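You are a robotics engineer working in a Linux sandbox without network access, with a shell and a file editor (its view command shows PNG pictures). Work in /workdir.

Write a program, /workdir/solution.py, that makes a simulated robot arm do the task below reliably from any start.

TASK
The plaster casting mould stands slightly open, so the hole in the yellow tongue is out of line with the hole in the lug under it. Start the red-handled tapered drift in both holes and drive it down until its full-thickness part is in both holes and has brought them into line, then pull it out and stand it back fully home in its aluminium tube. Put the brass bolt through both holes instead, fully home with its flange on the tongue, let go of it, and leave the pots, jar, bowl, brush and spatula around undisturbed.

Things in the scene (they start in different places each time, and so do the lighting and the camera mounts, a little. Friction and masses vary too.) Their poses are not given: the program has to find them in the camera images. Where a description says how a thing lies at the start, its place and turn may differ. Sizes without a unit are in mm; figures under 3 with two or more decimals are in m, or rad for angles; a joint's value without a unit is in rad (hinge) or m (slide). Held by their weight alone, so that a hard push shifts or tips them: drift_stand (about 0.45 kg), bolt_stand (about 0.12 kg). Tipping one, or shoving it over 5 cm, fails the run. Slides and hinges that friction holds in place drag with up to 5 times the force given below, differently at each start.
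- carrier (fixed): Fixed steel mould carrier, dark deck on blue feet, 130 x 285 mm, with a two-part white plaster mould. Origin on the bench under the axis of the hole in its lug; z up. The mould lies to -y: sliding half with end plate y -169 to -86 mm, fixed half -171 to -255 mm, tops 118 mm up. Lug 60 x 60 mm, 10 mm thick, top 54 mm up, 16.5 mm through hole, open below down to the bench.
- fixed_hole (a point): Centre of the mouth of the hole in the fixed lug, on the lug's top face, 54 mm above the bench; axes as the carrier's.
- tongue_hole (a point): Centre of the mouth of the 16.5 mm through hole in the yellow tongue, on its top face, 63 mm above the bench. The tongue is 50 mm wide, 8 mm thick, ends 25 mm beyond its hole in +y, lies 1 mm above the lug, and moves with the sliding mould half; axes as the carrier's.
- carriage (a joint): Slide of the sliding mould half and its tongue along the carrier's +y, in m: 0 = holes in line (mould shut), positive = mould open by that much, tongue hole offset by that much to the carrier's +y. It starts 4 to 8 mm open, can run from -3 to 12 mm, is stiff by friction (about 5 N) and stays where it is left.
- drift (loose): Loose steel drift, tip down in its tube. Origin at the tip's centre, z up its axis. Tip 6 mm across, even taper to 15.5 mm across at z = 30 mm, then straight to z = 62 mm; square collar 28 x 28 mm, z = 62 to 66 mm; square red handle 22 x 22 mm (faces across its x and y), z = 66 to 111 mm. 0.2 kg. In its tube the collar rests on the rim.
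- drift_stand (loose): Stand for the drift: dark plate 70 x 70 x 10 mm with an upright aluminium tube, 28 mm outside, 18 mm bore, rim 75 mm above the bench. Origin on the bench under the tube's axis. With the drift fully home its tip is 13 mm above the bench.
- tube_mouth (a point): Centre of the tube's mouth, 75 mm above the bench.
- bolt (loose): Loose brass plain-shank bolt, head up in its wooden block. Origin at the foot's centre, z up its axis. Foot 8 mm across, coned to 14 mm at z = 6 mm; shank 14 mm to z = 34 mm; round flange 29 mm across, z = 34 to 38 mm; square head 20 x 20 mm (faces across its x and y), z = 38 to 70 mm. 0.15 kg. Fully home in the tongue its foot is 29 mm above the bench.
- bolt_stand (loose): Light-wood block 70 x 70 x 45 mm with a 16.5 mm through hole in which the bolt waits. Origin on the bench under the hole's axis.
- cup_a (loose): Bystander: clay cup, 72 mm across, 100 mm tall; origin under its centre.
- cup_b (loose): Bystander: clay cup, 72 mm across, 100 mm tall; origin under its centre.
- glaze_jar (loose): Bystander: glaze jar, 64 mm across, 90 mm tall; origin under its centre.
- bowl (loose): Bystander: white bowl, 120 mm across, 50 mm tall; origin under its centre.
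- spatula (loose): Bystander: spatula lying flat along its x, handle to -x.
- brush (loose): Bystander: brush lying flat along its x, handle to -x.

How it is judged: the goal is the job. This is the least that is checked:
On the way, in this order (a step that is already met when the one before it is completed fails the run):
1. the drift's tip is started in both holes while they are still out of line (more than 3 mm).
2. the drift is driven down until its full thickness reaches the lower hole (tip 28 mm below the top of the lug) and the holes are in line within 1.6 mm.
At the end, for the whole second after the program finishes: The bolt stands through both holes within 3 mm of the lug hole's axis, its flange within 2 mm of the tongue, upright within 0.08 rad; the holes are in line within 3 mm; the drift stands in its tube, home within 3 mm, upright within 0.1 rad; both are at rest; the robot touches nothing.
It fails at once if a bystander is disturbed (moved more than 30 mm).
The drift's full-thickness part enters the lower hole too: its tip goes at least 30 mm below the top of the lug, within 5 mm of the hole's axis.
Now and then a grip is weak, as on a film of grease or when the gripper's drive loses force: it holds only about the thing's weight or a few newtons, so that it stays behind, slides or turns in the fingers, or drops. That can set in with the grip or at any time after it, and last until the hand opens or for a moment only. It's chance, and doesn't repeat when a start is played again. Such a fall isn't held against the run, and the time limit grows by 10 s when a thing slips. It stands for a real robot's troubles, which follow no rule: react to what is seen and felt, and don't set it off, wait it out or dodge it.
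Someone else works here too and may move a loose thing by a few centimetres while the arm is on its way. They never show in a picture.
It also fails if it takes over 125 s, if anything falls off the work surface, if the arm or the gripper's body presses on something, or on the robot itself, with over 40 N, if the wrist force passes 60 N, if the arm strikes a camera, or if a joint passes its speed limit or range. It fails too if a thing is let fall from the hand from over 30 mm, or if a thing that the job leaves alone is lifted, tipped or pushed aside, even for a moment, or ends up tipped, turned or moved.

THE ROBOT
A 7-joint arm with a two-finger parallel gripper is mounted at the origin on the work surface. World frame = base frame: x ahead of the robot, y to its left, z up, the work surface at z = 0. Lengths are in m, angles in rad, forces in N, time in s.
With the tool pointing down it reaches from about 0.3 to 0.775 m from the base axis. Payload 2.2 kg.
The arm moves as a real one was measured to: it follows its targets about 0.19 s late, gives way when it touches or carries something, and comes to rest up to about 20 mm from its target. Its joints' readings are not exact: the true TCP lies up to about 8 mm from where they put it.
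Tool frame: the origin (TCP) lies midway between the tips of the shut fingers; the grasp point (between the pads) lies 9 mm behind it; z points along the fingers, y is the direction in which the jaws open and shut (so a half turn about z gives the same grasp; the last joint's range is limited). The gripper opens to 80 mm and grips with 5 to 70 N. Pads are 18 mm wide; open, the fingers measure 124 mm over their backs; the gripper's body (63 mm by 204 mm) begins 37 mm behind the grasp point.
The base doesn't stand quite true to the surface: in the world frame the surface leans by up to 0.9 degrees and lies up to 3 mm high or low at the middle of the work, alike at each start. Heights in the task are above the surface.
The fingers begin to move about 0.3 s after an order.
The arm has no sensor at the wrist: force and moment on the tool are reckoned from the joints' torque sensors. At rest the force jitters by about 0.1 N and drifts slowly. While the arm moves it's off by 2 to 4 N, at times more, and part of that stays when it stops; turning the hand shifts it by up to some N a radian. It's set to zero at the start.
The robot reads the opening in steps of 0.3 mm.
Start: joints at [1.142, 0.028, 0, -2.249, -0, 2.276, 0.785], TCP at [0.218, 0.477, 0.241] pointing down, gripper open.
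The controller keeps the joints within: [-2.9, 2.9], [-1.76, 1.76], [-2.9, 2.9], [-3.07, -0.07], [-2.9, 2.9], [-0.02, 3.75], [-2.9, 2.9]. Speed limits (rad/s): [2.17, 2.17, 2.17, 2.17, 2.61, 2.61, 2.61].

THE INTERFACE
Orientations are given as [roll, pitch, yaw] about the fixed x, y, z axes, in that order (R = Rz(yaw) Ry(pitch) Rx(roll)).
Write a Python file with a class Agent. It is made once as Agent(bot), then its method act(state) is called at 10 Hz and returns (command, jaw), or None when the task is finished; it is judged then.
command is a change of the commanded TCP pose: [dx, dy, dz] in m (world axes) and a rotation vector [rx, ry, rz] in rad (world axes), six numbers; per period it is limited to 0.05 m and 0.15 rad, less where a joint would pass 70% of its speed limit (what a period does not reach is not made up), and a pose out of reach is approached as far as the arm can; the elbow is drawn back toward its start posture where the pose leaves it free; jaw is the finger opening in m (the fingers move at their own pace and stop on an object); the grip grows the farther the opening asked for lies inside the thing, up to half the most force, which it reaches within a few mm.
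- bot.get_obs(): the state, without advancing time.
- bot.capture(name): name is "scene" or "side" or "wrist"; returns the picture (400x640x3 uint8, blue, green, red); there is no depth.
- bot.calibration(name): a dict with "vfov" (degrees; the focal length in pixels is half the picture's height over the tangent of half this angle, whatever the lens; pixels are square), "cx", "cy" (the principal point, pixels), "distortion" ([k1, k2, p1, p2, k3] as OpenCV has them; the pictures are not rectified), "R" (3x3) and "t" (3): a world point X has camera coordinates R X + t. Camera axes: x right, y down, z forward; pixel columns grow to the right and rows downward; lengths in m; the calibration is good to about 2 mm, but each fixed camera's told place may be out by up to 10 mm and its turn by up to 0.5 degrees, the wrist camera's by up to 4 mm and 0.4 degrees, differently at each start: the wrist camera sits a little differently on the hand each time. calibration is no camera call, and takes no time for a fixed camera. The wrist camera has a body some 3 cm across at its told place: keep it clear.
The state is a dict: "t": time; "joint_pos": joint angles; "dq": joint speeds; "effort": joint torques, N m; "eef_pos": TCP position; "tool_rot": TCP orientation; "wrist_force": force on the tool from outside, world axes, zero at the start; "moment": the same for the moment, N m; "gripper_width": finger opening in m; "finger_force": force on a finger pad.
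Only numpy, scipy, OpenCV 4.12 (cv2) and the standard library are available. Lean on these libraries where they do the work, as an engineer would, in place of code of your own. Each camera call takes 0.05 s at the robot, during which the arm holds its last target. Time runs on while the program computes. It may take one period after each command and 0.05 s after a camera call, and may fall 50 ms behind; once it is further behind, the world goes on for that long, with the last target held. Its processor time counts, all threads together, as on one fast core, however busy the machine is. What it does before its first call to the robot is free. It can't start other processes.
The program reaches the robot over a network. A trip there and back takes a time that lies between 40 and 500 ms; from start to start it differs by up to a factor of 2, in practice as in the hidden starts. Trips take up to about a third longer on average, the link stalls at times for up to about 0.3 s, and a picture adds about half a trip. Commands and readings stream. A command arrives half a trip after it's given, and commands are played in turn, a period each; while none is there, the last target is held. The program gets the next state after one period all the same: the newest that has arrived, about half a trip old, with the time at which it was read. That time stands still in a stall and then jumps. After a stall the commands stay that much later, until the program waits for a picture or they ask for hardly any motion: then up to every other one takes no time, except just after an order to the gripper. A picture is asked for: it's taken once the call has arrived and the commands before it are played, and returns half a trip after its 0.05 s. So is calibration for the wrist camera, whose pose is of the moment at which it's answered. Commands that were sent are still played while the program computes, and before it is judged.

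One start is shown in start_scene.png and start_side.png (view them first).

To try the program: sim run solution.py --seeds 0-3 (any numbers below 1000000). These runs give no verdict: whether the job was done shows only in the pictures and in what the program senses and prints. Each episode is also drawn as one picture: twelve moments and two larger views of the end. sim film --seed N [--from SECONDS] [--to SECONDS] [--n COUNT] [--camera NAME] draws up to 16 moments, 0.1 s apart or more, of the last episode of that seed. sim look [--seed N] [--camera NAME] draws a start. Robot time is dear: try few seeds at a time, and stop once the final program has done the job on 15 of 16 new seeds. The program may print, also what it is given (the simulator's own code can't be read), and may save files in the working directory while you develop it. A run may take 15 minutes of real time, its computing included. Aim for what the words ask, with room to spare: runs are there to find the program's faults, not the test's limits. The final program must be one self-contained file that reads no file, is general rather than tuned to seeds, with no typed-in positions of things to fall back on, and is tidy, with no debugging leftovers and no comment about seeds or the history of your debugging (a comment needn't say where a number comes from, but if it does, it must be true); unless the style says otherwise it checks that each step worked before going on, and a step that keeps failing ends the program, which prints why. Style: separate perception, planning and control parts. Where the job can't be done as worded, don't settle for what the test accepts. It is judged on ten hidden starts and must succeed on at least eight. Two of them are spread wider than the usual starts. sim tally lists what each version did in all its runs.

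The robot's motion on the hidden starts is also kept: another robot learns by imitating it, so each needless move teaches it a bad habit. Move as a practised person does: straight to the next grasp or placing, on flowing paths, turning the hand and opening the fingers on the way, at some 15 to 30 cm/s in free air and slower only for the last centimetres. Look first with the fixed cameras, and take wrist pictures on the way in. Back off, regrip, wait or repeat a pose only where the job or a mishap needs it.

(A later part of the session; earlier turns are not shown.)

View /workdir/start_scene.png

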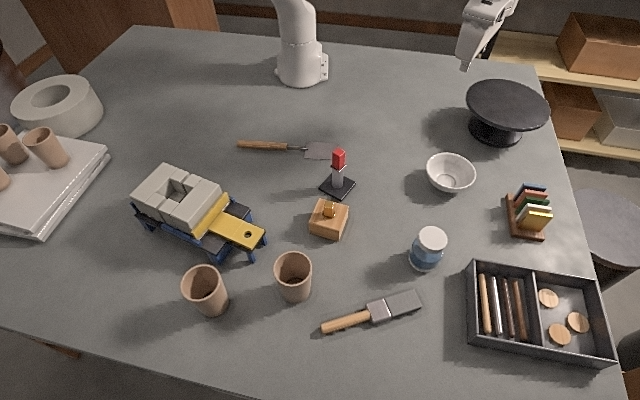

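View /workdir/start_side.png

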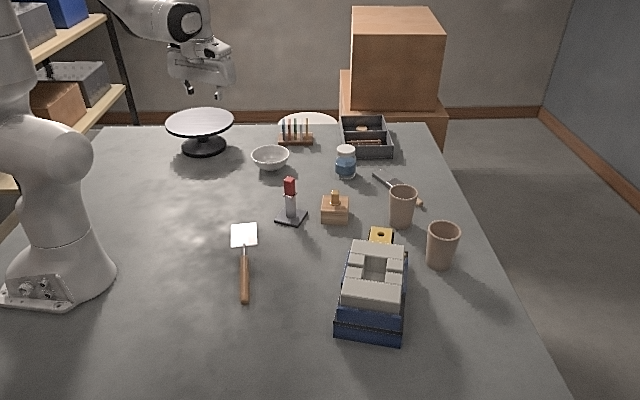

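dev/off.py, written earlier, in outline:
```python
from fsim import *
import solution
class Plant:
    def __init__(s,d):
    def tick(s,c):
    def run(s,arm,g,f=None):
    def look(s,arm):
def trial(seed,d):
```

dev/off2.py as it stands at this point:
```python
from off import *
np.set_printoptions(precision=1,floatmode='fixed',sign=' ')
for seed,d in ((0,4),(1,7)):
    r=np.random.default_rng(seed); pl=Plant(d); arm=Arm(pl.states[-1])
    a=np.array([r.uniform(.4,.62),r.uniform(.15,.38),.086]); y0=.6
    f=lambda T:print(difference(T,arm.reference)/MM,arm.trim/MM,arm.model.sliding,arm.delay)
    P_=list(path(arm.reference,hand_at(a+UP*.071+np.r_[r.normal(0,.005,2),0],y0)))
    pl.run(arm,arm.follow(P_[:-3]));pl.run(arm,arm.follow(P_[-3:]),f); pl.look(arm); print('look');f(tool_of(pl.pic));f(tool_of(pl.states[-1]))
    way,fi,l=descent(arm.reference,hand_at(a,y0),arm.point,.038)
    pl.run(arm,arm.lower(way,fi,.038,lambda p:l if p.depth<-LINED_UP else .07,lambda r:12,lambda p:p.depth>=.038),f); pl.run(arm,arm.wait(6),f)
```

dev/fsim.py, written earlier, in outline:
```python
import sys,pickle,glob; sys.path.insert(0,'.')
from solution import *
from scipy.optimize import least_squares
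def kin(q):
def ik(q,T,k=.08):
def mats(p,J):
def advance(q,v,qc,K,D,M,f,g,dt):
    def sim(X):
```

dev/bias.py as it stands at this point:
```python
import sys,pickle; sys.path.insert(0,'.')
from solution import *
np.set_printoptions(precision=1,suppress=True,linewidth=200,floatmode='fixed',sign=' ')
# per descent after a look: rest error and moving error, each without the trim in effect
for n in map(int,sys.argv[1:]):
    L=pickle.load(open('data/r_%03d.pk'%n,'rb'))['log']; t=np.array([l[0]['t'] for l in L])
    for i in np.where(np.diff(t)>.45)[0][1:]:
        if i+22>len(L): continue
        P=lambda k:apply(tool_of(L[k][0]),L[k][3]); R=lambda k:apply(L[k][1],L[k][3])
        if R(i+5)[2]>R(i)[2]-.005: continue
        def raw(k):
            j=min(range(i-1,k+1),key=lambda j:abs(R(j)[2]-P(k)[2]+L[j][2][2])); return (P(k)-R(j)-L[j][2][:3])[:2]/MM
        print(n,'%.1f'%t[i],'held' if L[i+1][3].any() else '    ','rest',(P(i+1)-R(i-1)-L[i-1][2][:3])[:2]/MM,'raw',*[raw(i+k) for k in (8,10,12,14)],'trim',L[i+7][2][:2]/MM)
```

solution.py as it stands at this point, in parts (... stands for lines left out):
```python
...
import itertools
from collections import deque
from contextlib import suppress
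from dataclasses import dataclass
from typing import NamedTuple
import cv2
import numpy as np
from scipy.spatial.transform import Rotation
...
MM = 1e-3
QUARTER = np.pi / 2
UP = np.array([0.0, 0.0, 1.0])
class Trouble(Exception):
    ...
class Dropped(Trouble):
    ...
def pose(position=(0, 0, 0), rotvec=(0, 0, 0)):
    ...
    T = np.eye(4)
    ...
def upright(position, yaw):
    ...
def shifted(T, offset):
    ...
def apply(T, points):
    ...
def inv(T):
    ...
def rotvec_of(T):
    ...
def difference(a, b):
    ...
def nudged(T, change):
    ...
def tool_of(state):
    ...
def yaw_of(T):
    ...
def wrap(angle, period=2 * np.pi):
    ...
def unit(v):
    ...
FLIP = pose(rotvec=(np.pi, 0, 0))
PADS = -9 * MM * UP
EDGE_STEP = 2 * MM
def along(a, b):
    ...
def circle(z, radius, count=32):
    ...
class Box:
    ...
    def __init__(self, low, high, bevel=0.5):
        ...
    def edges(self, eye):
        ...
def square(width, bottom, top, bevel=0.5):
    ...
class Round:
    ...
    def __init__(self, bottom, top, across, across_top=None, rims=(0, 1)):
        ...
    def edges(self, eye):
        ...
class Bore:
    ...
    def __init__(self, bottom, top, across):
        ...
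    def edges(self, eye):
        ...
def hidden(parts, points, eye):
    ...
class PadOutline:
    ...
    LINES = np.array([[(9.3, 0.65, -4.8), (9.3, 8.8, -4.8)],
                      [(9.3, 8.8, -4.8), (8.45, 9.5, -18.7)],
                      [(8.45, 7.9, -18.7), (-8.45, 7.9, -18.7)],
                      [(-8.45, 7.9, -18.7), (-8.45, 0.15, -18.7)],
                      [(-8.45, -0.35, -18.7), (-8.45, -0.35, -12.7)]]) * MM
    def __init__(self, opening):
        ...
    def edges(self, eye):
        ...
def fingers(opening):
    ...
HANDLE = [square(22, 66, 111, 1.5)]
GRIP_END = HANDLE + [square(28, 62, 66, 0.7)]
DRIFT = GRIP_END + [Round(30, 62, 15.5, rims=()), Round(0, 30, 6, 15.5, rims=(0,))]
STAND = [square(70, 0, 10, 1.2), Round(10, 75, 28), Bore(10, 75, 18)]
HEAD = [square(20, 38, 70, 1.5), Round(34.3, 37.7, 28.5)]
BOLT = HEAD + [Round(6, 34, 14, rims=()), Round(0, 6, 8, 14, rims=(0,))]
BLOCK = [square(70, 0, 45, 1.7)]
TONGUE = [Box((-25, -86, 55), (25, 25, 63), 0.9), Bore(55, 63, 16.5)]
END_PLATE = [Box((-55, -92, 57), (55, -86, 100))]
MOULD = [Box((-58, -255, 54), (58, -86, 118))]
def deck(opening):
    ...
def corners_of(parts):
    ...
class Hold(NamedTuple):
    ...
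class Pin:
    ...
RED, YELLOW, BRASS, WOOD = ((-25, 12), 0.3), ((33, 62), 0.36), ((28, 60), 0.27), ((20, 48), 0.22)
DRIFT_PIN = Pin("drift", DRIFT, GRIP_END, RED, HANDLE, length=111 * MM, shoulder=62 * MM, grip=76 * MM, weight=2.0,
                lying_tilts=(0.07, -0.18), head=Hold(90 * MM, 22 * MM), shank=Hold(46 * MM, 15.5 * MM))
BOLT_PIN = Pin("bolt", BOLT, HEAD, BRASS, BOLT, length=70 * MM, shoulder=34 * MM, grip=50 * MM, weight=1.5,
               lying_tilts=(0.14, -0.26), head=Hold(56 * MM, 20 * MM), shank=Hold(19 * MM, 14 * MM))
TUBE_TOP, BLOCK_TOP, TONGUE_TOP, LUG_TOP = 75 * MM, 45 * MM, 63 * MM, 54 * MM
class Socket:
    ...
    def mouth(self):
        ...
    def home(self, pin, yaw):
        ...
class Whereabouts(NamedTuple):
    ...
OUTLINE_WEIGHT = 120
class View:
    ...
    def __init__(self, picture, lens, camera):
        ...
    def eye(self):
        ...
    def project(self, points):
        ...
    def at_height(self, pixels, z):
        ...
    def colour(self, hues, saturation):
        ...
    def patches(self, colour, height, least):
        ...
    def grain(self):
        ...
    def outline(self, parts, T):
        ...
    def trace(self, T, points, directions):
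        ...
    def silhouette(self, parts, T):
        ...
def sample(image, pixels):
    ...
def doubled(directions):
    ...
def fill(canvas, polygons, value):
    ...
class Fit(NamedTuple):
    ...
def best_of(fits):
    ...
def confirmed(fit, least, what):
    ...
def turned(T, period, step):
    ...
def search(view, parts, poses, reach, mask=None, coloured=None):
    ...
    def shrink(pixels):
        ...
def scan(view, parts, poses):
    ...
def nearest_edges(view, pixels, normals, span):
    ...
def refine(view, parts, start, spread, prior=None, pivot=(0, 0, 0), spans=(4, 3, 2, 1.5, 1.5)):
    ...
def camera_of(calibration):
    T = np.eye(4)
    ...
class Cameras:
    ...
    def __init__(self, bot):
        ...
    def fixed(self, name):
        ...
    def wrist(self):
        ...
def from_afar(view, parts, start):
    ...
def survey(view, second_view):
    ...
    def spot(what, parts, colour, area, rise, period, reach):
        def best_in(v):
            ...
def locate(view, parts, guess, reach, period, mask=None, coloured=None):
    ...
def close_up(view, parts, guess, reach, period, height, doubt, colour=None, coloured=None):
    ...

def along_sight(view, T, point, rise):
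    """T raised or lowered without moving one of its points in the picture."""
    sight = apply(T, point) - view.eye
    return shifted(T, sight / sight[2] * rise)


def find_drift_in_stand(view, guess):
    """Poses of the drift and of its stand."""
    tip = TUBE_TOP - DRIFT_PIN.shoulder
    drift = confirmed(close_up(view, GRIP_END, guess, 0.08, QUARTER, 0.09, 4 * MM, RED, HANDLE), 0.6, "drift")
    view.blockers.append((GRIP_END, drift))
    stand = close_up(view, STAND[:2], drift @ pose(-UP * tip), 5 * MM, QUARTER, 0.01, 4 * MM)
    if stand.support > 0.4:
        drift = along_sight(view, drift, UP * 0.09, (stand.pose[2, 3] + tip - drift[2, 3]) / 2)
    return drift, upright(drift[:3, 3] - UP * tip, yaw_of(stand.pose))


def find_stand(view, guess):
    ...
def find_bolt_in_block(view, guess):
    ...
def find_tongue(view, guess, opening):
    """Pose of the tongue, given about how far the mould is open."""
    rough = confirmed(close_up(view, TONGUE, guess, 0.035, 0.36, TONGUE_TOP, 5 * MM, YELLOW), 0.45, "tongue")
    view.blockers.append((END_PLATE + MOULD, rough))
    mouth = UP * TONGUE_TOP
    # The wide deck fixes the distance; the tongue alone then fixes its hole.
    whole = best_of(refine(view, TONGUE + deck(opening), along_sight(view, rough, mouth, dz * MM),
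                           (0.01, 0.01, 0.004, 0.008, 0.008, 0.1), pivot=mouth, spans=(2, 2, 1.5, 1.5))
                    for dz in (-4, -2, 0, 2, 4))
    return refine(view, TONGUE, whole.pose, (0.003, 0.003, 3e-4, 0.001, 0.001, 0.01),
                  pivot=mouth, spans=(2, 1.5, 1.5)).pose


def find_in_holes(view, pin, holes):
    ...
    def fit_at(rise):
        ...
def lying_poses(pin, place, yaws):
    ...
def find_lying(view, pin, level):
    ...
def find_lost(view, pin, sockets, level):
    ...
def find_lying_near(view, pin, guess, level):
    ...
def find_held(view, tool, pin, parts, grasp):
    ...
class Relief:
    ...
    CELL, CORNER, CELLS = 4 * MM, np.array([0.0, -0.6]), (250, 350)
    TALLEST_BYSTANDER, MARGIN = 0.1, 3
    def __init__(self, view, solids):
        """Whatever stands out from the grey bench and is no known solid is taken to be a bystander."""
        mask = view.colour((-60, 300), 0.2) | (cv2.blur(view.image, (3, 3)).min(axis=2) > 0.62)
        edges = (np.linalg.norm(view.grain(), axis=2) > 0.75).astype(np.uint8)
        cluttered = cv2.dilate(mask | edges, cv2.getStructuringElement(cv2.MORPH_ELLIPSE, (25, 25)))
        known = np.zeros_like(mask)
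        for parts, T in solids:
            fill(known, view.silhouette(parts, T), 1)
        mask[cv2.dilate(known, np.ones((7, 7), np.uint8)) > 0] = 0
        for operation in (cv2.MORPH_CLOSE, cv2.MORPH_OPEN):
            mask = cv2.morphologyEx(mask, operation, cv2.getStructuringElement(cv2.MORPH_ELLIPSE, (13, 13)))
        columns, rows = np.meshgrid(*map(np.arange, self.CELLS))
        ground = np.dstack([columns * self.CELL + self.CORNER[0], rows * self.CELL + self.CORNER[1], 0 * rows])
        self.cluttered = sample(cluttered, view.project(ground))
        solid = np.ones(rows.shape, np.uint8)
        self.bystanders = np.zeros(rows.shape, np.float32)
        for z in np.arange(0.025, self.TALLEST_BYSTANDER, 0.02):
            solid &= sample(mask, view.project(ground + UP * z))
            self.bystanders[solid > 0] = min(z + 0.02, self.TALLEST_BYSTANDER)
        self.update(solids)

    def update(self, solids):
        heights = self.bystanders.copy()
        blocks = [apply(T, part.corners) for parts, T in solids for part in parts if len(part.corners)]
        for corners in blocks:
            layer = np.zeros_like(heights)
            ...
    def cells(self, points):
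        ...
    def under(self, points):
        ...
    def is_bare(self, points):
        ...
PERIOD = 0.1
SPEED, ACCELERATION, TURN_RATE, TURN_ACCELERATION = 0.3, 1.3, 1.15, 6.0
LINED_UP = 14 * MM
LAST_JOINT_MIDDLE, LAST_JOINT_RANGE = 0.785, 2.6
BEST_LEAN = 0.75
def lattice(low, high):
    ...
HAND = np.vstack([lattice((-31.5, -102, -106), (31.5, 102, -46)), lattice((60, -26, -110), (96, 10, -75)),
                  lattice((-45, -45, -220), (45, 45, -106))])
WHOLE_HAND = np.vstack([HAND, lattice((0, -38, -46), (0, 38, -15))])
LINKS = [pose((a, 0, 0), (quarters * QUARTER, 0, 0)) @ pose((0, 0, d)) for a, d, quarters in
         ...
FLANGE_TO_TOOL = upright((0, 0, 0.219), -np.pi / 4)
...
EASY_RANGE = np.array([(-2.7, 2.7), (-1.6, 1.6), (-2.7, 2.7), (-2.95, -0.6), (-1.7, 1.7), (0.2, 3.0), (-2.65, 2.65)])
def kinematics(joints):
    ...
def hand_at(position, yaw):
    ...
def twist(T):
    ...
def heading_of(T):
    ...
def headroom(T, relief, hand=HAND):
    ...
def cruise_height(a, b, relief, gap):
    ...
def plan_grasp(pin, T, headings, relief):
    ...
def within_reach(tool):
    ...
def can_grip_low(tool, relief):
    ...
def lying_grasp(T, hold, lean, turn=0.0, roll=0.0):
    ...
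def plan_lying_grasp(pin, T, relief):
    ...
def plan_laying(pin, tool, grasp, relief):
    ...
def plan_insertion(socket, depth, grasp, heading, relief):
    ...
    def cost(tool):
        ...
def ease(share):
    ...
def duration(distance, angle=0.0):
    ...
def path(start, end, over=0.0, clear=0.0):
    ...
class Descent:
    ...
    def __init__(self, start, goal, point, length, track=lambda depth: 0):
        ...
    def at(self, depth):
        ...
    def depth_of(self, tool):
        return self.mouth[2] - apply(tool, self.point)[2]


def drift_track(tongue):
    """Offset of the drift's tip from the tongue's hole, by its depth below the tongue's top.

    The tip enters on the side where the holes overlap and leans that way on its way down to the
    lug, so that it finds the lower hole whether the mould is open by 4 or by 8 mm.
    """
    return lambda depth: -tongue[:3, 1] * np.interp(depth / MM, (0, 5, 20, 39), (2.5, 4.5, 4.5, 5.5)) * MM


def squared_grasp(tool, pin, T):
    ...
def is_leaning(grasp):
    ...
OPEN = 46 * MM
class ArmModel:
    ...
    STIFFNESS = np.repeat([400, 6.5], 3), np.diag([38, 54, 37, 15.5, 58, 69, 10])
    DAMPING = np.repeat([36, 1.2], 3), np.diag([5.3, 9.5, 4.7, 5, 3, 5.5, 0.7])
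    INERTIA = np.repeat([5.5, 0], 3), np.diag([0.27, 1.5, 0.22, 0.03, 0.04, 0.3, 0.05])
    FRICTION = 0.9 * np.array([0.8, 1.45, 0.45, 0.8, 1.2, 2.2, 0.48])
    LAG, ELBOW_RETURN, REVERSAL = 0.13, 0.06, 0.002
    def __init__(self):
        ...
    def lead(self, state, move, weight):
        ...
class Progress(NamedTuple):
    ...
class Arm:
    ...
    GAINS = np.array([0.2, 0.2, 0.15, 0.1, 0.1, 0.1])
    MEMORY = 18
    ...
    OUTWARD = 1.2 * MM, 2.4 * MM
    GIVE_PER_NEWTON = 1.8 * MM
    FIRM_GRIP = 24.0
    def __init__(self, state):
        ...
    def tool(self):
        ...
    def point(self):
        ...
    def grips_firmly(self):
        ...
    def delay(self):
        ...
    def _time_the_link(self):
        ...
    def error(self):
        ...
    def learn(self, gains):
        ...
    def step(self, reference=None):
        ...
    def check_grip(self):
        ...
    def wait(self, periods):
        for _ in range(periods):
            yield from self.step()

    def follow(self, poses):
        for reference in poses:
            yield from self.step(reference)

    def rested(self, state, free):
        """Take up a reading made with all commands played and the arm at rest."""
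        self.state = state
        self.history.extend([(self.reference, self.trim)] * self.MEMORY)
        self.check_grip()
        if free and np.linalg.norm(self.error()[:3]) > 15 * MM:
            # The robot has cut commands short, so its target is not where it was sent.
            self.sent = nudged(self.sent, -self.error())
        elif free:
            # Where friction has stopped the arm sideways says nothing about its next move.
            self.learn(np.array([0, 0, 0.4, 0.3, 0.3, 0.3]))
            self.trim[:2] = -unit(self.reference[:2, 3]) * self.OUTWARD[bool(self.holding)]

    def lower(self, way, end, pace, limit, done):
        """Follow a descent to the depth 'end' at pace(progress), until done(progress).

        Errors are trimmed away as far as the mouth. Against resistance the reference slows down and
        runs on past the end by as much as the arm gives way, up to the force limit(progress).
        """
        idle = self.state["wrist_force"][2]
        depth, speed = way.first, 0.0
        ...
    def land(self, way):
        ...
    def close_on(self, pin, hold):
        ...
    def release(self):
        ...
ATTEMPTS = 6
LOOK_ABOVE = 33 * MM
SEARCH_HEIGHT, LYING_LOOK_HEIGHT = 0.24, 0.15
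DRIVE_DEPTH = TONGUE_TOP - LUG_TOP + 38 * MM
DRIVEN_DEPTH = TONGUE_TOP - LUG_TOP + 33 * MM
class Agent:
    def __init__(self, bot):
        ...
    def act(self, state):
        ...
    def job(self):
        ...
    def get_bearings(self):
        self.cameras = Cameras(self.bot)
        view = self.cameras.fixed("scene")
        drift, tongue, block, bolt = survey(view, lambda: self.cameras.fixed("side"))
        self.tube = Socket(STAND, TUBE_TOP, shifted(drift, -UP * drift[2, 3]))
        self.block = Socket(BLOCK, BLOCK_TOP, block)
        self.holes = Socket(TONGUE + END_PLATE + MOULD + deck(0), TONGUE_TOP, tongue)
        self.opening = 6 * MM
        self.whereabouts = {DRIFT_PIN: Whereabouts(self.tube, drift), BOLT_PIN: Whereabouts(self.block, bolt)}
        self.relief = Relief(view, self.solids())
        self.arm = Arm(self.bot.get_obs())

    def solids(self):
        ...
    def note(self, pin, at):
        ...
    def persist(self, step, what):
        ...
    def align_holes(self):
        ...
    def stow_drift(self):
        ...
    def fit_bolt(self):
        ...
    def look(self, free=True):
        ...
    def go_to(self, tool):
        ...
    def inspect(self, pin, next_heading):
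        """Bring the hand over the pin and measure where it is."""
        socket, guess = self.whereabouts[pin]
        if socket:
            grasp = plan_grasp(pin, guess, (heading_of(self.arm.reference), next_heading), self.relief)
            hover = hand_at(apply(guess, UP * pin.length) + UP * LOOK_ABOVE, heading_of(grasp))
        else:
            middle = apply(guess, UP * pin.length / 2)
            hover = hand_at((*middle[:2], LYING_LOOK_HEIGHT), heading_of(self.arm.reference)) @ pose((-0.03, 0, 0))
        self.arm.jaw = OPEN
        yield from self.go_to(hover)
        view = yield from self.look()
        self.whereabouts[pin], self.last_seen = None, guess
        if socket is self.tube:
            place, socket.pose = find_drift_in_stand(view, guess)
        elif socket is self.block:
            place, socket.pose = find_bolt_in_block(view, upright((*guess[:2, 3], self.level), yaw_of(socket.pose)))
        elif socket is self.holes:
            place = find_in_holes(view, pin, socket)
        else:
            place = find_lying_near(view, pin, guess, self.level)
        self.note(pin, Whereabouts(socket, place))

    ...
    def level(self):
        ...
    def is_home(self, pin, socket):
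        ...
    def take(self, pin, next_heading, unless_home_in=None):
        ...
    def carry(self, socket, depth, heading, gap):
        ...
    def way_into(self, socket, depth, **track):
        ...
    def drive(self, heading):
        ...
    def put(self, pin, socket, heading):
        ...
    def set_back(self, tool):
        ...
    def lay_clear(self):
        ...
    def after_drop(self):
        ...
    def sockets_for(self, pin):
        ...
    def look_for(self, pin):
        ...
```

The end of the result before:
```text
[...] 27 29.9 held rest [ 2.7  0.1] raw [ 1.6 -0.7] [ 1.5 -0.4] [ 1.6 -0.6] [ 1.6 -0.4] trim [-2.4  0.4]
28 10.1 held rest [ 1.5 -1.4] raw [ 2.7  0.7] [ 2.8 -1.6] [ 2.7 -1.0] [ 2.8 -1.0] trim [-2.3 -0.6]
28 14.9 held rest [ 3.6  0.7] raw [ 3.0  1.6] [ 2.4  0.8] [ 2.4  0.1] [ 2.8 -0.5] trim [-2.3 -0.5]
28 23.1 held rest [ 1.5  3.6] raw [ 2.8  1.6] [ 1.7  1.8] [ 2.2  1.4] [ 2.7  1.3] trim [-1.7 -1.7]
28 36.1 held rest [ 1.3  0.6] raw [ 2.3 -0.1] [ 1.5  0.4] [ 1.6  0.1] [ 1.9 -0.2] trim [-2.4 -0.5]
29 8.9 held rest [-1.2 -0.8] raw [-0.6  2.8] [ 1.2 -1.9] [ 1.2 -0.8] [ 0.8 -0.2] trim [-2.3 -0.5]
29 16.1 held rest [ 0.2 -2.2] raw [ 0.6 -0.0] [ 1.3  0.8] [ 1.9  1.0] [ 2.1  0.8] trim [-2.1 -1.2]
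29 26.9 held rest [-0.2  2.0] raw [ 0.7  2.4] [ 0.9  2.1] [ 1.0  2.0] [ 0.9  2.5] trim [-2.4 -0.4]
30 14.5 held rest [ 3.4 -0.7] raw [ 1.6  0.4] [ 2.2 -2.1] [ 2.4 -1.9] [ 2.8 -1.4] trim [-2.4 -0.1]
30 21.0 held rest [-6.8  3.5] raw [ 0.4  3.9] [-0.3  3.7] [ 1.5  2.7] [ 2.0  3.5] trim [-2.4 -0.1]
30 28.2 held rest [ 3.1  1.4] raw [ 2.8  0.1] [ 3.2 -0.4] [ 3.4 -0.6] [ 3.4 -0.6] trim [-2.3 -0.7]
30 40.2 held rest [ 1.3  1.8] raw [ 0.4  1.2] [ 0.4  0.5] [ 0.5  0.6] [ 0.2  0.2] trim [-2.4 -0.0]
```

```bash
cd /workdir && cat > dev/off2.py <<'E'
from off import *
def rested_new(self,state,free):
    self.state=state
    self.history.extend([(self.reference,self.trim)]*self.MEMORY)
    self.learn(np.array([0,0,.4,.3,.3,.3])*Arm.RG)
    out=-unit(self.reference[:2,3])*self.OUTWARD[bool(self.holding)]
    self.trim[:2]=out
    e=difference(self.tool,self.reference)*Arm.W
    self.reference=nudged(self.reference,e); self.aimed=nudged(self.reference,self.trim)
    self.history.extend([(self.reference,self.trim)]*self.MEMORY)
def trial(seed,d):
    r=np.random.default_rng(seed); pl=Plant(d); arm=Arm(pl.states[-1])
    a=np.array([r.uniform(.33,.66),r.uniform(.15,.38),.086]); b=np.array([r.uniform(.42,.66),r.uniform(-.08,.15),.063]); y0,y1=r.uniform(0,1.2),r.uniform(-.5,.5)
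    pl.run(arm,arm.follow(path(arm.reference,hand_at(a+UP*.071+np.r_[r.normal(0,.007,2),0],y0)))); pl.look(arm)
    way=Descent(arm.reference,hand_at(a,y0),arm.point,.035)
    pl.run(arm,arm.lower(way,.035,lambda p:.08,lambda r:12,lambda p:p.depth>=.035)); pl.run(arm,arm.wait(9))
    eg=difference(tool_of(pl.states[-1]),hand_at(a,y0))/MM
    arm.holding,arm.hold,arm.grasp=DRIFT_PIN,DRIFT_PIN.head,pose((0,0,.073))@FLIP; pl.load=2; out=[eg[:3]]
    for c,sd in ((b,.005),(a*(1,1,0)+UP*.075,.0015)):
        pl.run(arm,arm.follow(path(arm.reference,hand_at(c+UP*.113+np.r_[r.normal(0,sd,2),0],y1),.193,.178))); pl.look(arm)
        way=Descent(arm.reference,hand_at(c+UP*(.073-.047),y1),arm.point,.047); tr=[]
        pl.run(arm,arm.lower(way,.047,lambda p:.025,lambda r:12,lambda p:p.reached>.04),lambda T:tr.append(apply(T,arm.point)-c)); tr=np.array(tr)/MM
        at=lambda z:tr[np.argmin(abs(tr[:,2]-z)),:2]
        out+=[at(0),at(-9)]
    return np.concatenate(out)
old=Arm.rested
def go(c):
    Arm.rested=old if c[0] is None else rested_new; Arm.W=c[0] and np.array(c[0]); Arm.RG=c[1]
    R=np.array([trial(s,(2,4,6)[s%3]) for s in range(24)]); return c,R.mean(0),R.std(0),abs(R).max(0)
if __name__=='__main__':
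    np.set_printoptions(precision=1,floatmode='fixed',sign=' ')
    from multiprocessing import Pool
    for c,*a in Pool(4).map(go,[(None,1),((1,1,0,0,0,0),1),((1,1,1,1,1,1),0),((1,1,0,1,1,1),np.array([0,0,1,0,0,0]))]): print(c,*a,sep='\n   ')
E
cd /workdir && time OMP_NUM_THREADS=1 python3 dev/off2.py
```

```text
(None, 1)
   [ 0.3 -0.3 -2.2  0.1 -0.5  0.1 -0.3  0.3  0.4  0.1  0.3]
   [ 0.5  0.3  0.7  0.5  0.3  0.2  0.2  0.3  0.3  0.2  0.3]
   [ 1.2  1.1  4.1  1.8  1.0  0.7  0.8  0.7  0.9  0.4  0.8]
((1, 1, 0, 0, 0, 0), 1)
   [ 0.2 -0.3 -2.2  0.2 -0.5  0.1 -0.3  0.3  0.4  0.1  0.3]
   [ 0.5  0.3  0.8  0.3  0.3  0.2  0.2  0.3  0.4  0.2  0.3]
   [ 1.2  1.0  4.1  0.7  1.0  0.5  0.7  0.9  0.9  0.6  1.0]
((1, 1, 1, 1, 1, 1), 0)
   [ 0.4 -0.3 -3.1  0.3 -0.4  0.2 -0.4  0.6  0.5  0.2  0.5]
   [ 0.5  0.2  0.3  0.5  0.3  0.3  0.2  0.3  0.4  0.3  0.3]
   [ 1.2  0.8  3.5  1.2  1.1  0.8  0.9  1.2  1.3  0.8  1.1]
((1, 1, 0, 1, 1, 1), array([ 0,  0,  1,  0,  0,  0]))
   [ 0.2 -0.4 -2.2  0.4 -0.4  0.1 -0.3  0.4  0.6  0.0  0.5]
   [ 0.5  0.3  0.8  0.4  0.3  0.2  0.2  0.3  0.4  0.2  0.3]
   [ 1.4  1.3  4.2  1.1  1.1  0.6  0.8  1.0  1.2  0.4  0.9]

real	0m7.909s
user	0m28.827s
sys	0m0.102s
```

```bash
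cd /workdir && python3 - <<'E'
import sys,pickle; sys.path.insert(0,'dev')
from fsim import *
np.set_printoptions(precision=1,floatmode='fixed',sign=' ',suppress=True)
for n,a,b in ((27,16.0,21),(13,20.5,24.5)):
  L=pickle.load(open('data/r_%03d.pk'%n,'rb'))['log']
  for i,(st,ref,trim,pt,jaw,sent) in enumerate(L):
    if a<st['t']<b:
        T=tool_of(st); print('%.2f'%st['t'],apply(T,pt)/MM,'ref',apply(ref,pt)/MM,'lead',difference(sent,ref)[:3]/MM,'q',' '.join('%7.3f'%x for x in st['joint_pos']),'F',np.array(st['wrist_force']))
  print()
E
```

```text
16.03 [489.4 -70.6  57.8] ref [470.0 -15.6 117.0] lead [-7.1  1.2  8.0] q  -0.053   0.167  -0.089  -2.416   0.018   2.579   0.768 F [-2.0  1.8 -1.5]
16.12 [489.0 -70.2  74.4] ref [ 461.6    8.6  117.0] lead [-7.5 -0.3  9.0] q  -0.053   0.127  -0.089  -2.415   0.012   2.538   0.772 F [-1.0 -0.2 -1.4]
16.23 [488.2 -69.4  92.1] ref [ 452.5   35.0  117.0] lead [-7.8 -1.6  9.3] q  -0.054   0.085  -0.088  -2.413   0.007   2.495   0.775 F [-0.9 -0.0 -2.1]
16.32 [486.9 -66.6 103.9] ref [ 442.9   62.8  117.0] lead [-7.8 -2.8  9.2] q  -0.054   0.056  -0.084  -2.412   0.005   2.465   0.781 F [-1.6 -1.1 -1.3]
16.42 [486.4 -60.1 112.4] ref [ 433.1   91.1  117.0] lead [-7.6 -3.8  8.9] q  -0.054   0.035  -0.072  -2.413   0.004   2.445   0.793 F [-0.8 -0.3 -1.5]
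16.52 [485.7 -49.1 116.7] ref [ 423.5  119.0  117.0] lead [-6.9 -4.5  8.6] q  -0.053   0.017  -0.050  -2.423  -0.000   2.443   0.818 F [-0.2 -1.5 -0.5]
16.63 [478.7 -29.7 117.1] ref [ 414.3  145.6  117.0] lead [-5.8 -4.9  8.1] q  -0.041  -0.004  -0.022  -2.447  -0.004   2.443   0.860 F [-0.5 -1.3 -1.2]
16.73 [471.2  -9.8 117.1] ref [ 405.8  170.0  117.0] lead [-4.7 -4.9  7.6] q  -0.023  -0.024   0.001  -2.471  -0.004   2.443   0.901 F [-1.5 -2.6 -0.3]
16.83 [ 461.2   17.5  117.8] ref [ 398.5  191.5  117.0] lead [-3.4 -4.2  7.0] q   0.004  -0.050   0.033  -2.501  -0.004   2.444   0.958 F [-0.5 -0.6 -1.1]
16.93 [ 451.1   44.5  118.7] ref [ 392.4  209.0  117.0] lead [-2.5 -3.6  6.5] q   0.033  -0.074   0.066  -2.527  -0.004   2.445   1.018 F [-1.4  0.4 -1.2]
17.03 [ 440.5   72.2  119.5] ref [ 388.0  221.7  117.0] lead [-1.9 -2.9  6.1] q   0.065  -0.096   0.101  -2.549  -0.004   2.447   1.082 F [ 0.2 -1.0 -0.5]
17.13 [ 429.9   99.4  120.1] ref [ 385.6  228.7  117.0] lead [-1.8 -2.0  5.8] q   0.099  -0.112   0.136  -2.565  -0.004   2.447   1.148 F [-1.3 -0.9 -0.1]
17.23 [ 419.8  125.8  120.3] ref [ 385.2  229.9  117.0] lead [-1.8 -2.4  5.7] q   0.132  -0.121   0.169  -2.574  -0.004   2.448   1.213 F [-0.6 -0.6  0.4]
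17.33 [ 411.0  150.6  120.4] ref [ 385.2  229.9  117.0] lead [-2.5 -0.6  5.5] q   0.165  -0.124   0.199  -2.577  -0.004   2.448   1.274 F [-2.0  0.5 -0.4]
17.43 [ 403.6  172.0  120.5] ref [ 385.2  229.9  117.0] lead [-2.8  0.3  5.2] q   0.194  -0.124   0.221  -2.577   0.003   2.452   1.324 F [-0.3  1.1 -1.5]
17.52 [ 396.5  190.2  120.6] ref [ 385.2  229.9  117.0] lead [-2.8  0.7  4.9] q   0.221  -0.124   0.237  -2.577   0.011   2.456   1.366 F [-1.8 -0.5 -1.4]
17.63 [ 388.9  207.5  120.6] ref [ 385.4  230.0  112.8] lead [ 0.2 -0.8 -3.2] q   0.250  -0.124   0.252  -2.577   0.015   2.459   1.410 F [-1.0 -0.8 -0.7]
18.63 [ 379.5  226.7  119.0] ref [ 385.5  230.3  106.8] lead [-0.0  1.7 -2.4] q   0.303  -0.115   0.246  -2.572   0.015   2.460   1.457 F [-0.8 -0.9 -0.1]
18.74 [ 379.5  226.8  119.0] ref [ 385.6  230.8  100.8] lead [-0.2  1.3 -1.3] q   0.303  -0.115   0.246  -2.572   0.015   2.460   1.457 F [-0.8 -0.8 -0.2]
18.84 [ 379.5  226.7  119.0] ref [ 385.8  231.2   94.8] lead [-0.2  1.0 -0.9] q   0.303  -0.115   0.246  -2.572   0.015   2.460   1.457 F [-0.8 -0.9 -0.2]
18.94 [ 379.5  226.7  119.0] ref [ 385.8  231.3   88.8] lead [-0.2  0.9 -0.7] q   0.303  -0.115   0.246  -2.572   0.015   2.460   1.457 F [-0.8 -0.9 -0.1]
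19.03 [ 379.5  226.7  118.9] ref [ 385.8  231.3   86.0] lead [-0.5  0.7  0.7] q   0.303  -0.115   0.246  -2.572   0.015   2.460   1.457 F [-0.6 -1.0  0.6]
19.14 [ 378.9  226.4  116.0] ref [ 385.8  231.3   83.4] lead [-0.5  0.8 -0.3] q   0.309  -0.107   0.239  -2.571   0.015   2.462   1.452 F [-0.9  1.4  2.0]
19.24 [ 379.2  226.7  110.1] ref [ 385.8  231.3   80.6] lead [-0.5  0.8 -0.8] q   0.315  -0.090   0.230  -2.570   0.015   2.474   1.452 F [-1.8  0.8  1.5]
19.34 [ 379.8  227.3  103.1] ref [ 385.8  231.3   77.8] lead [-0.5  0.8 -1.0] q   0.321  -0.069   0.223  -2.569   0.012   2.491   1.455 F [-1.5  0.4  0.7]
19.43 [ 380.2  227.6   97.4] ref [ 385.8  231.3   75.0] lead [ 3.5  3.5 -0.5] q   0.326  -0.053   0.217  -2.569   0.007   2.506   1.460 F [-2.8  1.1  0.7]
19.54 [ 380.8  228.3   90.3] ref [ 385.8  231.3   72.2] lead [ 5.1  4.5 -0.0] q   0.334  -0.033   0.209  -2.569  -0.001   2.525   1.467 F [-1.0  0.5  0.7]
19.63 [ 381.2  228.8   86.1] ref [ 385.8  231.3   69.4] lead [ 5.9  4.9  0.1] q   0.340  -0.021   0.203  -2.569  -0.007   2.536   1.472 F [-1.9  0.8  1.6]
19.74 [ 381.5  229.2   82.7] ref [ 385.8  231.3   66.6] lead [ 6.0  5.0 -0.0] q   0.348  -0.011   0.196  -2.569  -0.012   2.546   1.476 F [-1.4  1.9  1.3]
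19.84 [ 381.8  229.4   80.1] ref [ 385.8  231.3   63.8] lead [ 5.6  4.7 -0.2] q   0.354  -0.004   0.189  -2.569  -0.016   2.554   1.479 F [-1.8  1.9  1.0]
19.94 [ 382.1  229.6   77.6] ref [ 385.8  231.3   61.0] lead [ 4.6  4.1 -0.4] q   0.360   0.003   0.183  -2.569  -0.019   2.561   1.482 F [-1.6  0.7  0.1]
20.04 [ 382.7  230.0   75.0] ref [ 385.8  231.3   58.2] lead [ 3.7  3.5 -0.7] q   0.366   0.011   0.176  -2.568  -0.022   2.569   1.484 F [-0.2 -0.3  0.3]
20.14 [ 384.1  230.9   72.7] ref [ 385.8  231.3   55.4] lead [ 2.9  3.0 -0.9] q   0.372   0.021   0.170  -2.564  -0.025   2.575   1.486 F [-1.7 -0.6  1.6]
20.24 [ 385.6  231.8   70.2] ref [ 385.8  231.3   49.4] lead [ 2.3  2.7 -2.6] q   0.378   0.032   0.164  -2.560  -0.028   2.581   1.488 F [-0.9 -0.3  1.5]
20.34 [ 386.6  232.3   67.4] ref [ 385.8  231.3   43.4] lead [ 2.3  2.7 -1.5] q   0.384   0.042   0.158  -2.557  -0.032   2.589   1.490 F [-2.1  0.5  1.3]
20.44 [ 386.9  232.4   64.3] ref [ 385.8  231.3   37.4] lead [ 2.2  2.6 -1.1] q   0.389   0.050   0.152  -2.557  -0.035   2.597   1.493 F [-1.8  1.0  1.9]
20.53 [ 387.0  232.4   61.5] ref [ 385.8  231.3   31.4] lead [ 2.2  2.6 -0.9] q   0.394   0.058   0.147  -2.557  -0.038   2.604   1.495 F [-0.3  1.2  0.6]
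20.64 [ 386.7  232.1   58.3] ref [ 385.8  231.3   25.4] lead [ 2.2  2.6 -0.9] q   0.400   0.066   0.141  -2.557  -0.041   2.611   1.497 F [-1.1 -0.1  1.7]
20.73 [ 386.4  231.9   55.9] ref [ 385.8  231.3   19.4] lead [ 2.2  2.6 -0.8] q   0.404   0.072   0.137  -2.557  -0.044   2.616   1.499 F [-2.6 -0.7  2.4]
20.84 [ 386.4  231.7   51.6] ref [ 385.8  231.3   13.5] lead [ 2.1  2.6 -0.8] q   0.409   0.084   0.130  -2.557  -0.047   2.626   1.502 F [-0.6 -0.3  1.9]
20.93 [ 386.5  231.7   46.9] ref [ 385.8  231.3   10.3] lead [ 1.8  2.3  0.5] q   0.414   0.097   0.125  -2.557  -0.051   2.639   1.505 F [-1.9 -0.3  1.0]

20.57 [535.6 -67.1  92.7] ref [ 529.3   41.2  117.8] lead [-7.5 -3.8 10.4] q  -0.103   0.190  -0.022  -2.258   0.016   2.453   1.137 F [ 1.2  1.2 -2.3]
20.68 [534.4 -63.0 106.7] ref [ 526.7   71.1  117.8] lead [-7.4 -5.3 10.5] q  -0.103   0.159  -0.015  -2.257   0.014   2.421   1.144 F [-1.6 -1.0 -3.2]
20.78 [533.9 -52.6 114.9] ref [ 524.2   99.9  117.8] lead [-6.9 -6.5 10.3] q  -0.097   0.141  -0.002  -2.257   0.013   2.402   1.163 F [-1.4 -1.7 -2.4]
20.88 [535.8 -37.6 118.6] ref [ 521.9  126.1  117.8] lead [-6.1 -7.2  9.9] q  -0.083   0.132   0.012  -2.258   0.009   2.400   1.193 F [-0.6 -3.2 -2.0]
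20.98 [535.0 -12.9 119.2] ref [ 520.0  148.0  117.8] lead [-5.0 -7.3  9.5] q  -0.056   0.127   0.032  -2.264   0.004   2.400   1.243 F [ 0.2 -1.7 -1.5]
21.08 [ 532.4   14.5  119.0] ref [ 518.7  164.0  117.8] lead [-4.1 -6.7  9.2] q  -0.026   0.122   0.053  -2.271  -0.001   2.400   1.296 F [-2.0 -0.8 -2.3]
21.18 [ 529.1   43.9  119.1] ref [ 517.9  172.4  117.8] lead [-3.7 -5.7  9.1] q   0.007   0.118   0.076  -2.276  -0.006   2.400   1.354 F [ 1.3 -0.8 -1.2]
21.28 [ 525.7   73.3  119.5] ref [ 517.8  173.4  117.8] lead [-3.6 -4.6  9.1] q   0.041   0.117   0.099  -2.277  -0.011   2.400   1.414 F [-1.9 -0.4 -1.3]
21.38 [ 521.1  101.0  119.6] ref [ 517.8  173.4  117.8] lead [-4.1 -2.0  9.2] q   0.074   0.117   0.119  -2.277  -0.016   2.400   1.470 F [-0.4 -0.2 -2.3]
21.48 [ 515.8  125.2  119.8] ref [ 517.8  173.4  117.8] lead [-4.5 -0.4  9.3] q   0.105   0.117   0.135  -2.276  -0.020   2.400   1.521 F [-1.5  0.9 -2.4]
21.58 [ 511.4  144.9  120.4] ref [ 517.8  173.4  117.8] lead [-4.7  0.2  9.3] q   0.132   0.117   0.147  -2.275  -0.024   2.400   1.562 F [-1.6  0.4 -2.4]
21.68 [ 509.0  158.7  121.7] ref [ 517.9  173.2  113.7] lead [14.3  6.7 -2.0] q   0.153   0.117   0.152  -2.272  -0.026   2.400   1.591 F [-1.8 -0.1 -2.0]
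22.62 [ 509.3  169.4  122.2] ref [ 518.3  173.0  107.7] lead [ 11.3   5.4   1.5] q   0.171   0.124   0.153  -2.262  -0.026   2.400   1.612 F [-0.7 -0.3 -1.8]
22.72 [ 509.3  169.3  122.2] ref [ 518.8  172.7  101.7] lead [ 12.0   6.2   2.0] q   0.171   0.124   0.153  -2.262  -0.026   2.400   1.612 F [-0.6 -0.2 -1.8]
22.82 [ 509.3  169.4  122.2] ref [ 519.2  172.5   95.7] lead [ 11.5   6.4   1.8] q   0.171   0.124   0.153  -2.262  -0.026   2.400   1.612 F [-0.6 -0.3 -1.8]
22.92 [ 509.4  169.4  122.2] ref [ 519.4  172.3   89.7] lead [ 9.3  6.0  1.1] q   0.171   0.124   0.153  -2.262  -0.026   2.400   1.612 F [-1.1 -0.8 -1.8]
23.02 [ 513.3  171.4  120.6] ref [ 519.4  172.3   83.7] lead [ 6.1  4.8  1.3] q   0.172   0.138   0.152  -2.248  -0.026   2.400   1.610 F [-3.5 -0.2 -0.2]
23.12 [ 519.2  174.2  114.9] ref [ 519.4  172.3   80.9] lead [ 5.3  4.2  2.6] q   0.178   0.168   0.147  -2.223  -0.026   2.400   1.609 F [-0.3 -0.4 -1.0]
23.22 [ 522.1  175.7  106.8] ref [ 519.4  172.3   78.1] lead [ 4.3  3.2  1.5] q   0.186   0.195   0.139  -2.207  -0.026   2.405   1.609 F [-1.8  0.3 -0.3]
23.32 [ 523.7  176.3   98.8] ref [ 519.4  172.3   75.3] lead [ 3.6  2.4  1.0] q   0.192   0.216   0.131  -2.201  -0.026   2.417   1.609 F [-1.1  0.8 -1.0]
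23.42 [ 524.1  176.2   91.7] ref [ 519.4  172.3   72.5] lead [ 3.4  1.8  0.6] q   0.198   0.231   0.125  -2.201  -0.026   2.429   1.609 F [-1.0  1.3 -0.8]
23.52 [ 524.4  176.1   86.0] ref [ 519.4  172.3   69.7] lead [ 3.1  1.4  0.5] q   0.203   0.243   0.119  -2.201  -0.026   2.440   1.609 F [-2.3  0.7 -0.4]
23.62 [ 524.7  176.0   81.7] ref [ 519.4  172.3   66.9] lead [ 2.3  1.0  0.6] q   0.207   0.251   0.114  -2.201  -0.026   2.449   1.609 F [-1.1  1.6 -0.9]
23.71 [ 524.6  175.9   78.9] ref [ 519.4  172.3   64.1] lead [ 2.7  1.2  0.3] q   0.209   0.256   0.112  -2.203  -0.026   2.456   1.609 F [-0.9  1.1 -0.6]
23.81 [ 523.9  175.5   76.2] ref [ 519.4  172.3   61.3] lead [ 2.6  1.1  0.3] q   0.211   0.259   0.111  -2.208  -0.026   2.464   1.609 F [-0.8  0.4 -0.3]
23.92 [ 524.6  175.6   75.5] ref [ 519.4  172.3   59.2] lead [ 2.4  1.1  0.6] q   0.212   0.260   0.109  -2.210  -0.026   2.471   1.606 F [-2.3  0.7  4.0]
24.02 [ 525.4  175.7   75.6] ref [ 519.4  172.3   57.4] lead [ 2.4  1.2  0.6] q   0.213   0.260   0.107  -2.210  -0.026   2.474   1.600 F [-2.4  0.7  5.9]
24.12 [ 526.3  175.7   75.6] ref [ 519.4  172.3   55.9] lead [ 2.3  1.3  0.5] q   0.216   0.260   0.105  -2.211  -0.026   2.479   1.596 F [-2.8  0.5  7.6]
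24.22 [ 527.1  175.8   75.6] ref [ 519.4  172.3   54.7] lead [ 2.2  1.3  0.5] q   0.219   0.260   0.102  -2.212  -0.026   2.484   1.594 F [-3.0  1.2  9.3]
24.30 [ 527.6  175.8   75.6] ref [ 519.4  172.3   53.8] lead [ 2.2  1.3  0.4] q   0.221   0.260   0.099  -2.213  -0.026   2.487   1.594 F [-3.7  1.3 11.0]
24.42 [ 528.3  175.9   75.6] ref [ 519.4  172.3   53.1] lead [ 2.2  1.3  0.3] q   0.224   0.260   0.096  -2.214  -0.026   2.491   1.594 F [-4.5  0.8 12.7]
```

```bash
cd /workdir && python3 - <<'E'
p='dev/c.py'; s=open(p).read()
a=s.index('    def rested'); b=s.index('    def lower')
s=s[:a]+'''    def rested(self, state, free):
        """Take up a reading made with all commands played and the arm at rest; 'free' of any contact or not."""
        self.state = state
        self.history.extend([(self.reference, self.trim)] * self.MEMORY)
        self.check_grip()
        if free and np.linalg.norm(self.error()[:3]) > 15 * MM:
            # The robot has cut commands short, so its target is not where it was sent.
            self.sent = nudged(self.sent, -self.error())
        elif free:
            # Friction stops the arm a little aside: the next move starts from where it really is.
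            self.learn(np.array([0, 0, 0.4, 0.3, 0.3, 0.3]))
            self.trim[:2] = -unit(self.reference[:2, 3]) * self.OUTWARD[bool(self.holding)]
            self.reference = shifted(self.reference, (self.tool - self.reference)[:3, 3] * (1, 1, 0))
            self.aimed = nudged(self.reference, self.trim)

'''+s[b:]
open(p,'w').write(s)
p='dev/b.py'; s=open(p).read()
s=s.replace("(0, 5, 20, 39), (2.5, 4.5, 4.5, 5.5))","(0, 7, 20, 39), (1, 5.5, 5, 5.5))")
s=s.replace('''    The tip enters on the side where the holes overlap and leans that way on its way down to the
    lug, so that it finds the lower hole whether the mould is open by 4 or by 8 mm.''','''    The tip enters near the middle and, on its way down to the lug, keeps to the side where the holes
    overlap, so that it finds the lower hole whether the mould is open by 4 or by 8 mm.''')
s=s.replace("close_up(view, TONGUE, guess, 0.035,","close_up(view, TONGUE, guess, 0.05,")
s=s.replace('''        self.update(solids)

    def update''','''        self.update(solids)

    def shift_bystanders(self, offset):
        cells = np.round(offset[1::-1] / self.CELL).astype(int)
        self.bystanders, self.cluttered = (np.roll(layer, cells, (0, 1)) for layer in (self.bystanders, self.cluttered))

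    def update''')
open(p,'w').write(s)
p='dev/d.py'; s=open(p).read()
s=s.replace('''        self.arm = Arm(self.bot.get_obs())
''','''        self.survey_corrected = False
        self.arm = Arm(self.bot.get_obs())

    def correct_survey(self, offset):
        """The first close look shows how far out the fixed camera is, unless the stand has been moved."""
        if not self.survey_corrected and np.linalg.norm(offset) < 22 * MM:
            for socket in (self.block, self.holes):
                socket.pose = shifted(socket.pose, offset)
            self.whereabouts[BOLT_PIN] = Whereabouts(self.block, shifted(self.whereabouts[BOLT_PIN].pose, offset))
            self.relief.shift_bystanders(offset)
        self.survey_corrected = True
''')
s=s.replace('''find_drift_in_stand(view, guess)
''','''find_drift_in_stand(view, guess)
            self.correct_survey((place - guess)[:3, 3] * (1, 1, 0))
''')
open(p,'w').write(s)
E
cat dev/[abcd].py > solution.py; sim run dev/rec.py --seeds 24-27 > /tmp/a.log; grep -v "grasp\|in the hand" /tmp/a.log | cut -c1-150; python3 dev/bias.py 31 32 33 34
```

```text
seed 24: ran (43.22 s, 2.59 s of it while the program computed)
  peaks (forces smoothed over 0.04 s; joint_speed as a share of its limit): {'wrist_N': 13.14, 'joint_speed': 0.54}
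  printed:
    /workdir/data/r_031.pk
      0.0 drift 1.42 [383.5 396.3  13. ] -0.15
      0.0 tongue 1.33 [417.4 102.7  -0. ] 0.00
      0.0 bolt's block 1.60 [568.8 245.3  -0. ] 0.00
      4.1 drift 0.89 [384.9 393.2  13.9] 0.04
      6.2 lowered [35.  -7.8  0.2  0. ] delay 7
      9.9 tongue 0.79 [416.5  89.9  -3. ] -0.00
    Trying again: blocked at a depth of 2 mm by 13 N.
      14.5 tongue 0.86 [417.7  90.8   1.4] 0.00
      19.2 lowered [54.2 42.3  4.   0. ] delay 8
      22.8 drift's stand 0.65 [386.2 393.6   0.6] 0.24
      27.4 lowered [66.  62.5  1.   0.2] delay 9
      30.7 bolt's block 0.70 [573.1 236.8   3.9] 0.00
      30.7 bolt 0.82 [572.4 237.6  15. ] -0.04
      32.5 lowered [ 20.  -17.5  -0.    0. ] delay 8
      35.6 tongue 0.81 [416.6  86.1  -0.3] 0.00
      39.3 lowered [39.5 31.7  5.1  0.2] delay 8
      40.7 bolt 0.84 [415.7  86.1  30.2] -0.02
    Done: the bolt is home and the drift is back in its tube.
seed 25: ran (36.88 s, 2.23 s of it while the program computed)
  peaks (forces smoothed over 0.04 s; joint_speed as a share of its limit): {'wrist_N': 11.76, 'joint_speed': 0.48}
  printed:
    /workdir/data/r_032.pk
      0.0 drift 1.51 [382.7 232.5  13. ] 0.00
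      0.0 tongue 1.38 [490.2 -57.5  -0. ] -0.15
      0.0 bolt's block 1.51 [679.7 182.9  -0. ] -0.45
      4.0 drift 0.80 [385.2 230.1  12.8] -0.07
      6.0 lowered [35.   9.4 -0.2  0. ] delay 7
      9.7 tongue 0.81 [490.7 -68.3  -1.5] -0.15
      14.1 lowered [50.6 44.8  3.8  0. ] delay 7
      17.6 drift's stand 0.63 [385.8 231.9  -0.7] -0.30
      21.6 lowered [66.  61.   3.   0.2] delay 7
      24.5 bolt's block 0.79 [688.5 180.9   3.6] -0.38
      24.5 bolt 0.68 [688.1 181.6  14.5] -0.67
      26.2 lowered [ 20.  -11.6  -0.9   0. ] delay 7
      29.8 tongue 0.81 [490.1 -70.7   0.7] -0.14
      33.1 lowered [38.  34.6  2.5  0.2] delay 7
      34.5 bolt 0.88 [490.7 -71.1  31.9] -0.18
    Done: the bolt is home and the drift is back in its tube.
seed 26: ran (37.44 s, 2.3 s of it while the program computed)
  peaks (forces smoothed over 0.04 s; joint_speed as a share of its limit): {'wrist_N': 7.11, 'joint_speed': 0.45}
  printed:
    /workdir/data/r_034.pk
      0.0 drift 1.38 [646.6 312.8  13. ] 0.15
      0.0 tongue 1.30 [648.4  67.6  -0. ] 0.15
      0.0 bolt's block 1.41 [466.3 381.1  -0. ] 0.60
      4.8 drift 0.88 [649.9 298.2  16.1] 0.30
      6.9 lowered [35.   6.1  0.8  0. ] delay 7
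      10.4 tongue 0.90 [644.5  49.3   0.8] 0.20
      14.7 lowered [47.  43.   1.9  0. ] delay 7
      17.8 drift's stand 0.63 [653.  298.6   2.5] 0.03
      22.1 lowered [66.3 61.4  3.4  0.2] delay 7
      24.5 bolt's block 0.87 [467.9 373.3   2.1] 0.57
      24.5 bolt 0.74 [467.6 373.6  13.2] 0.93
      26.2 lowered [ 20.  -15.7   0.2   0. ] delay 7
      30.1 tongue 0.92 [646.4  42.8   2.8] 0.20
      33.7 lowered [38.  34.4  0.9  0.2] delay 7
      35.1 bolt 0.82 [646.1  41.9  33.5] 0.17
    Done: the bolt is home and the drift is back in its tube.
seed 27: ran (34.54 s, 2.39 s of it while the program computed)
  peaks (forces smoothed over 0.04 s; joint_speed as a share of its limit): {'wrist_N': 10.65, 'joint_speed': 0.6}
  printed:
    /workdir/data/r_033.pk
      0.0 drift 1.37 [549.4 171.3  13. ] -0.30
      0.0 tongue 1.39 [459.   57.1  -0. ] -0.15
      0.0 bolt's block 1.47 [444.  260.3  -0. ] 0.15
      4.3 drift 0.80 [545.3 158.   12.2] -0.37
      6.3 lowered [35.  14.2  0.9  0. ] delay 6
      10.2 tongue 0.81 [451.   40.1   1.6] -0.18
      14.4 lowered [49.7 45.8  4.7  0. ] delay 6
      16.9 drift's stand 0.59 [546.5 157.8  -0.7] -0.20
      20.7 lowered [68.  59.7  4.2  0.2] delay 6
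      23.1 bolt's block 0.90 [440.3 252.8   3.1] 0.22
      23.1 bolt 0.51 [438.8 253.8  14. ] 0.66
      24.9 lowered [20.  -0.7  0.7  0. ] delay 7
      27.8 tongue 0.78 [449.8  33.8   0.3] -0.18
      31.0 lowered [40.  32.5  4.   0.2] delay 6
      32.4 bolt 0.78 [449.2  35.4  31.3] -0.24
    Done: the bolt is home and the drift is back in its tube.
seed 24 drawn, picture: /workdir/pics/film_55_24.png
seed 25 drawn, picture: /workdir/pics/film_55_25.png
seed 26 drawn, picture: /workdir/pics/film_55_26.png
seed 27 drawn, picture: /workdir/pics/film_55_27.png
4 run
31 4.1      rest [-1.8 -2.4] raw [ 0.5  1.3] [ 2.0  0.8] [ 2.8  0.2] [ 2.8  0.2] trim [-0.8 -0.9]
31 9.9 held rest [ 1.8 -1.5] raw [ 2.7  0.1] [ 2.8  0.2] [ 2.9 -1.2] [ 2.9 -1.2] trim [-2.3 -0.6]
31 14.5 held rest [ 2.8  1.1] raw [ 2.8  1.3] [ 2.4  1.2] [ 2.4  0.8] [ 2.7  0.6] trim [-2.3 -0.5]
31 22.8 held rest [ 1.5  3.4] raw [ 2.3  1.7] [ 1.6  2.1] [ 2.1  1.5] [ 2.6  1.3] trim [-1.7 -1.7]
31 30.7      rest [-0.6  1.8] raw [-0.0  2.5] [ 0.6  0.8] [-0.1  1.0] [-0.9  0.8] trim [-1.1 -0.5]
31 35.6 held rest [ 1.4  0.4] raw [ 2.7 -0.1] [ 1.8 -1.0] [ 1.7 -0.6] [ 1.8 -0.2] trim [-2.4 -0.5]
32 4.0      rest [-2.0 -2.7] raw [-1.2 -1.7] [-0.6 -2.1] [-0.3 -1.9] [-0.6 -2.1] trim [-1.0 -0.6]
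32 9.7 held rest [-2.8 -0.2] raw [ 0.6  0.6] [ 1.5 -1.8] [ 0.6 -1.3] [ 0.7 -1.6] trim [-2.4  0.3]
32 17.6 held rest [-4.1 -4.2] raw [-1.4 -0.9] [-0.8 -0.1] [ 0.0  0.5] [ 0.6  1.0] trim [-2.1 -1.2]
32 24.5      rest [-1.0  0.9] raw [-0.3  1.6] [ 0.9  1.5] [ 1.0  1.2] [ 1.2  0.5] trim [-1.2 -0.3]
32 29.8 held rest [ 2.8  0.1] raw [ 1.7 -1.9] [ 1.4 -1.7] [ 1.5 -0.7] [ 1.6  0.2] trim [-2.4  0.4]
33 4.3      rest [ 2.1  0.7] raw [ 3.0  2.1] [ 2.6  0.8] [ 2.9 -0.5] [ 2.8 -0.4] trim [-1.1 -0.4]
33 10.2 held rest [ 3.4 -2.4] raw [ 3.5 -1.6] [ 2.5 -1.2] [ 2.6 -1.3] [ 2.7 -1.6] trim [-2.4 -0.2]
33 16.9 held rest [ 4.3 -0.2] raw [ 2.6  1.0] [ 3.1  1.4] [ 2.9  1.0] [ 2.8  0.9] trim [-2.3 -0.7]
33 23.1      rest [ 2.9  0.5] raw [ 1.3  1.8] [ 1.4  0.6] [ 0.4  0.1] [-0.1  0.3] trim [-1.0 -0.6]
33 27.8 held rest [ 1.3 -0.8] raw [ 1.9  0.4] [ 1.9 -0.2] [ 2.0 -0.5] [ 1.9  0.9] trim [-2.4 -0.2]
34 4.8      rest [ 2.1  0.5] raw [ 3.0  5.8] [ 3.2  0.1] [ 2.8  0.5] [ 2.7  0.5] trim [-1.1 -0.5]
34 10.4 held rest [ 3.3 -0.1] raw [ 4.6  1.2] [ 3.9  0.6] [ 3.4 -0.2] [ 3.4 -0.5] trim [-2.4 -0.2]
34 17.8 held rest [ 4.0  0.1] raw [ 3.1  1.7] [ 2.2  2.1] [ 2.4  2.5] [ 2.5  2.6] trim [-2.2 -1.0]
34 24.5      rest [ 3.0  0.7] raw [ 0.3  1.0] [ 0.4  1.3] [ 1.0  0.7] [ 1.0  0.7] trim [-0.9 -0.7]
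34 30.1 held rest [ 0.4 -0.8] raw [ 1.6  0.4] [ 1.4  1.1] [ 1.3  1.1] [ 1.3  1.0] trim [-2.4 -0.2]
```

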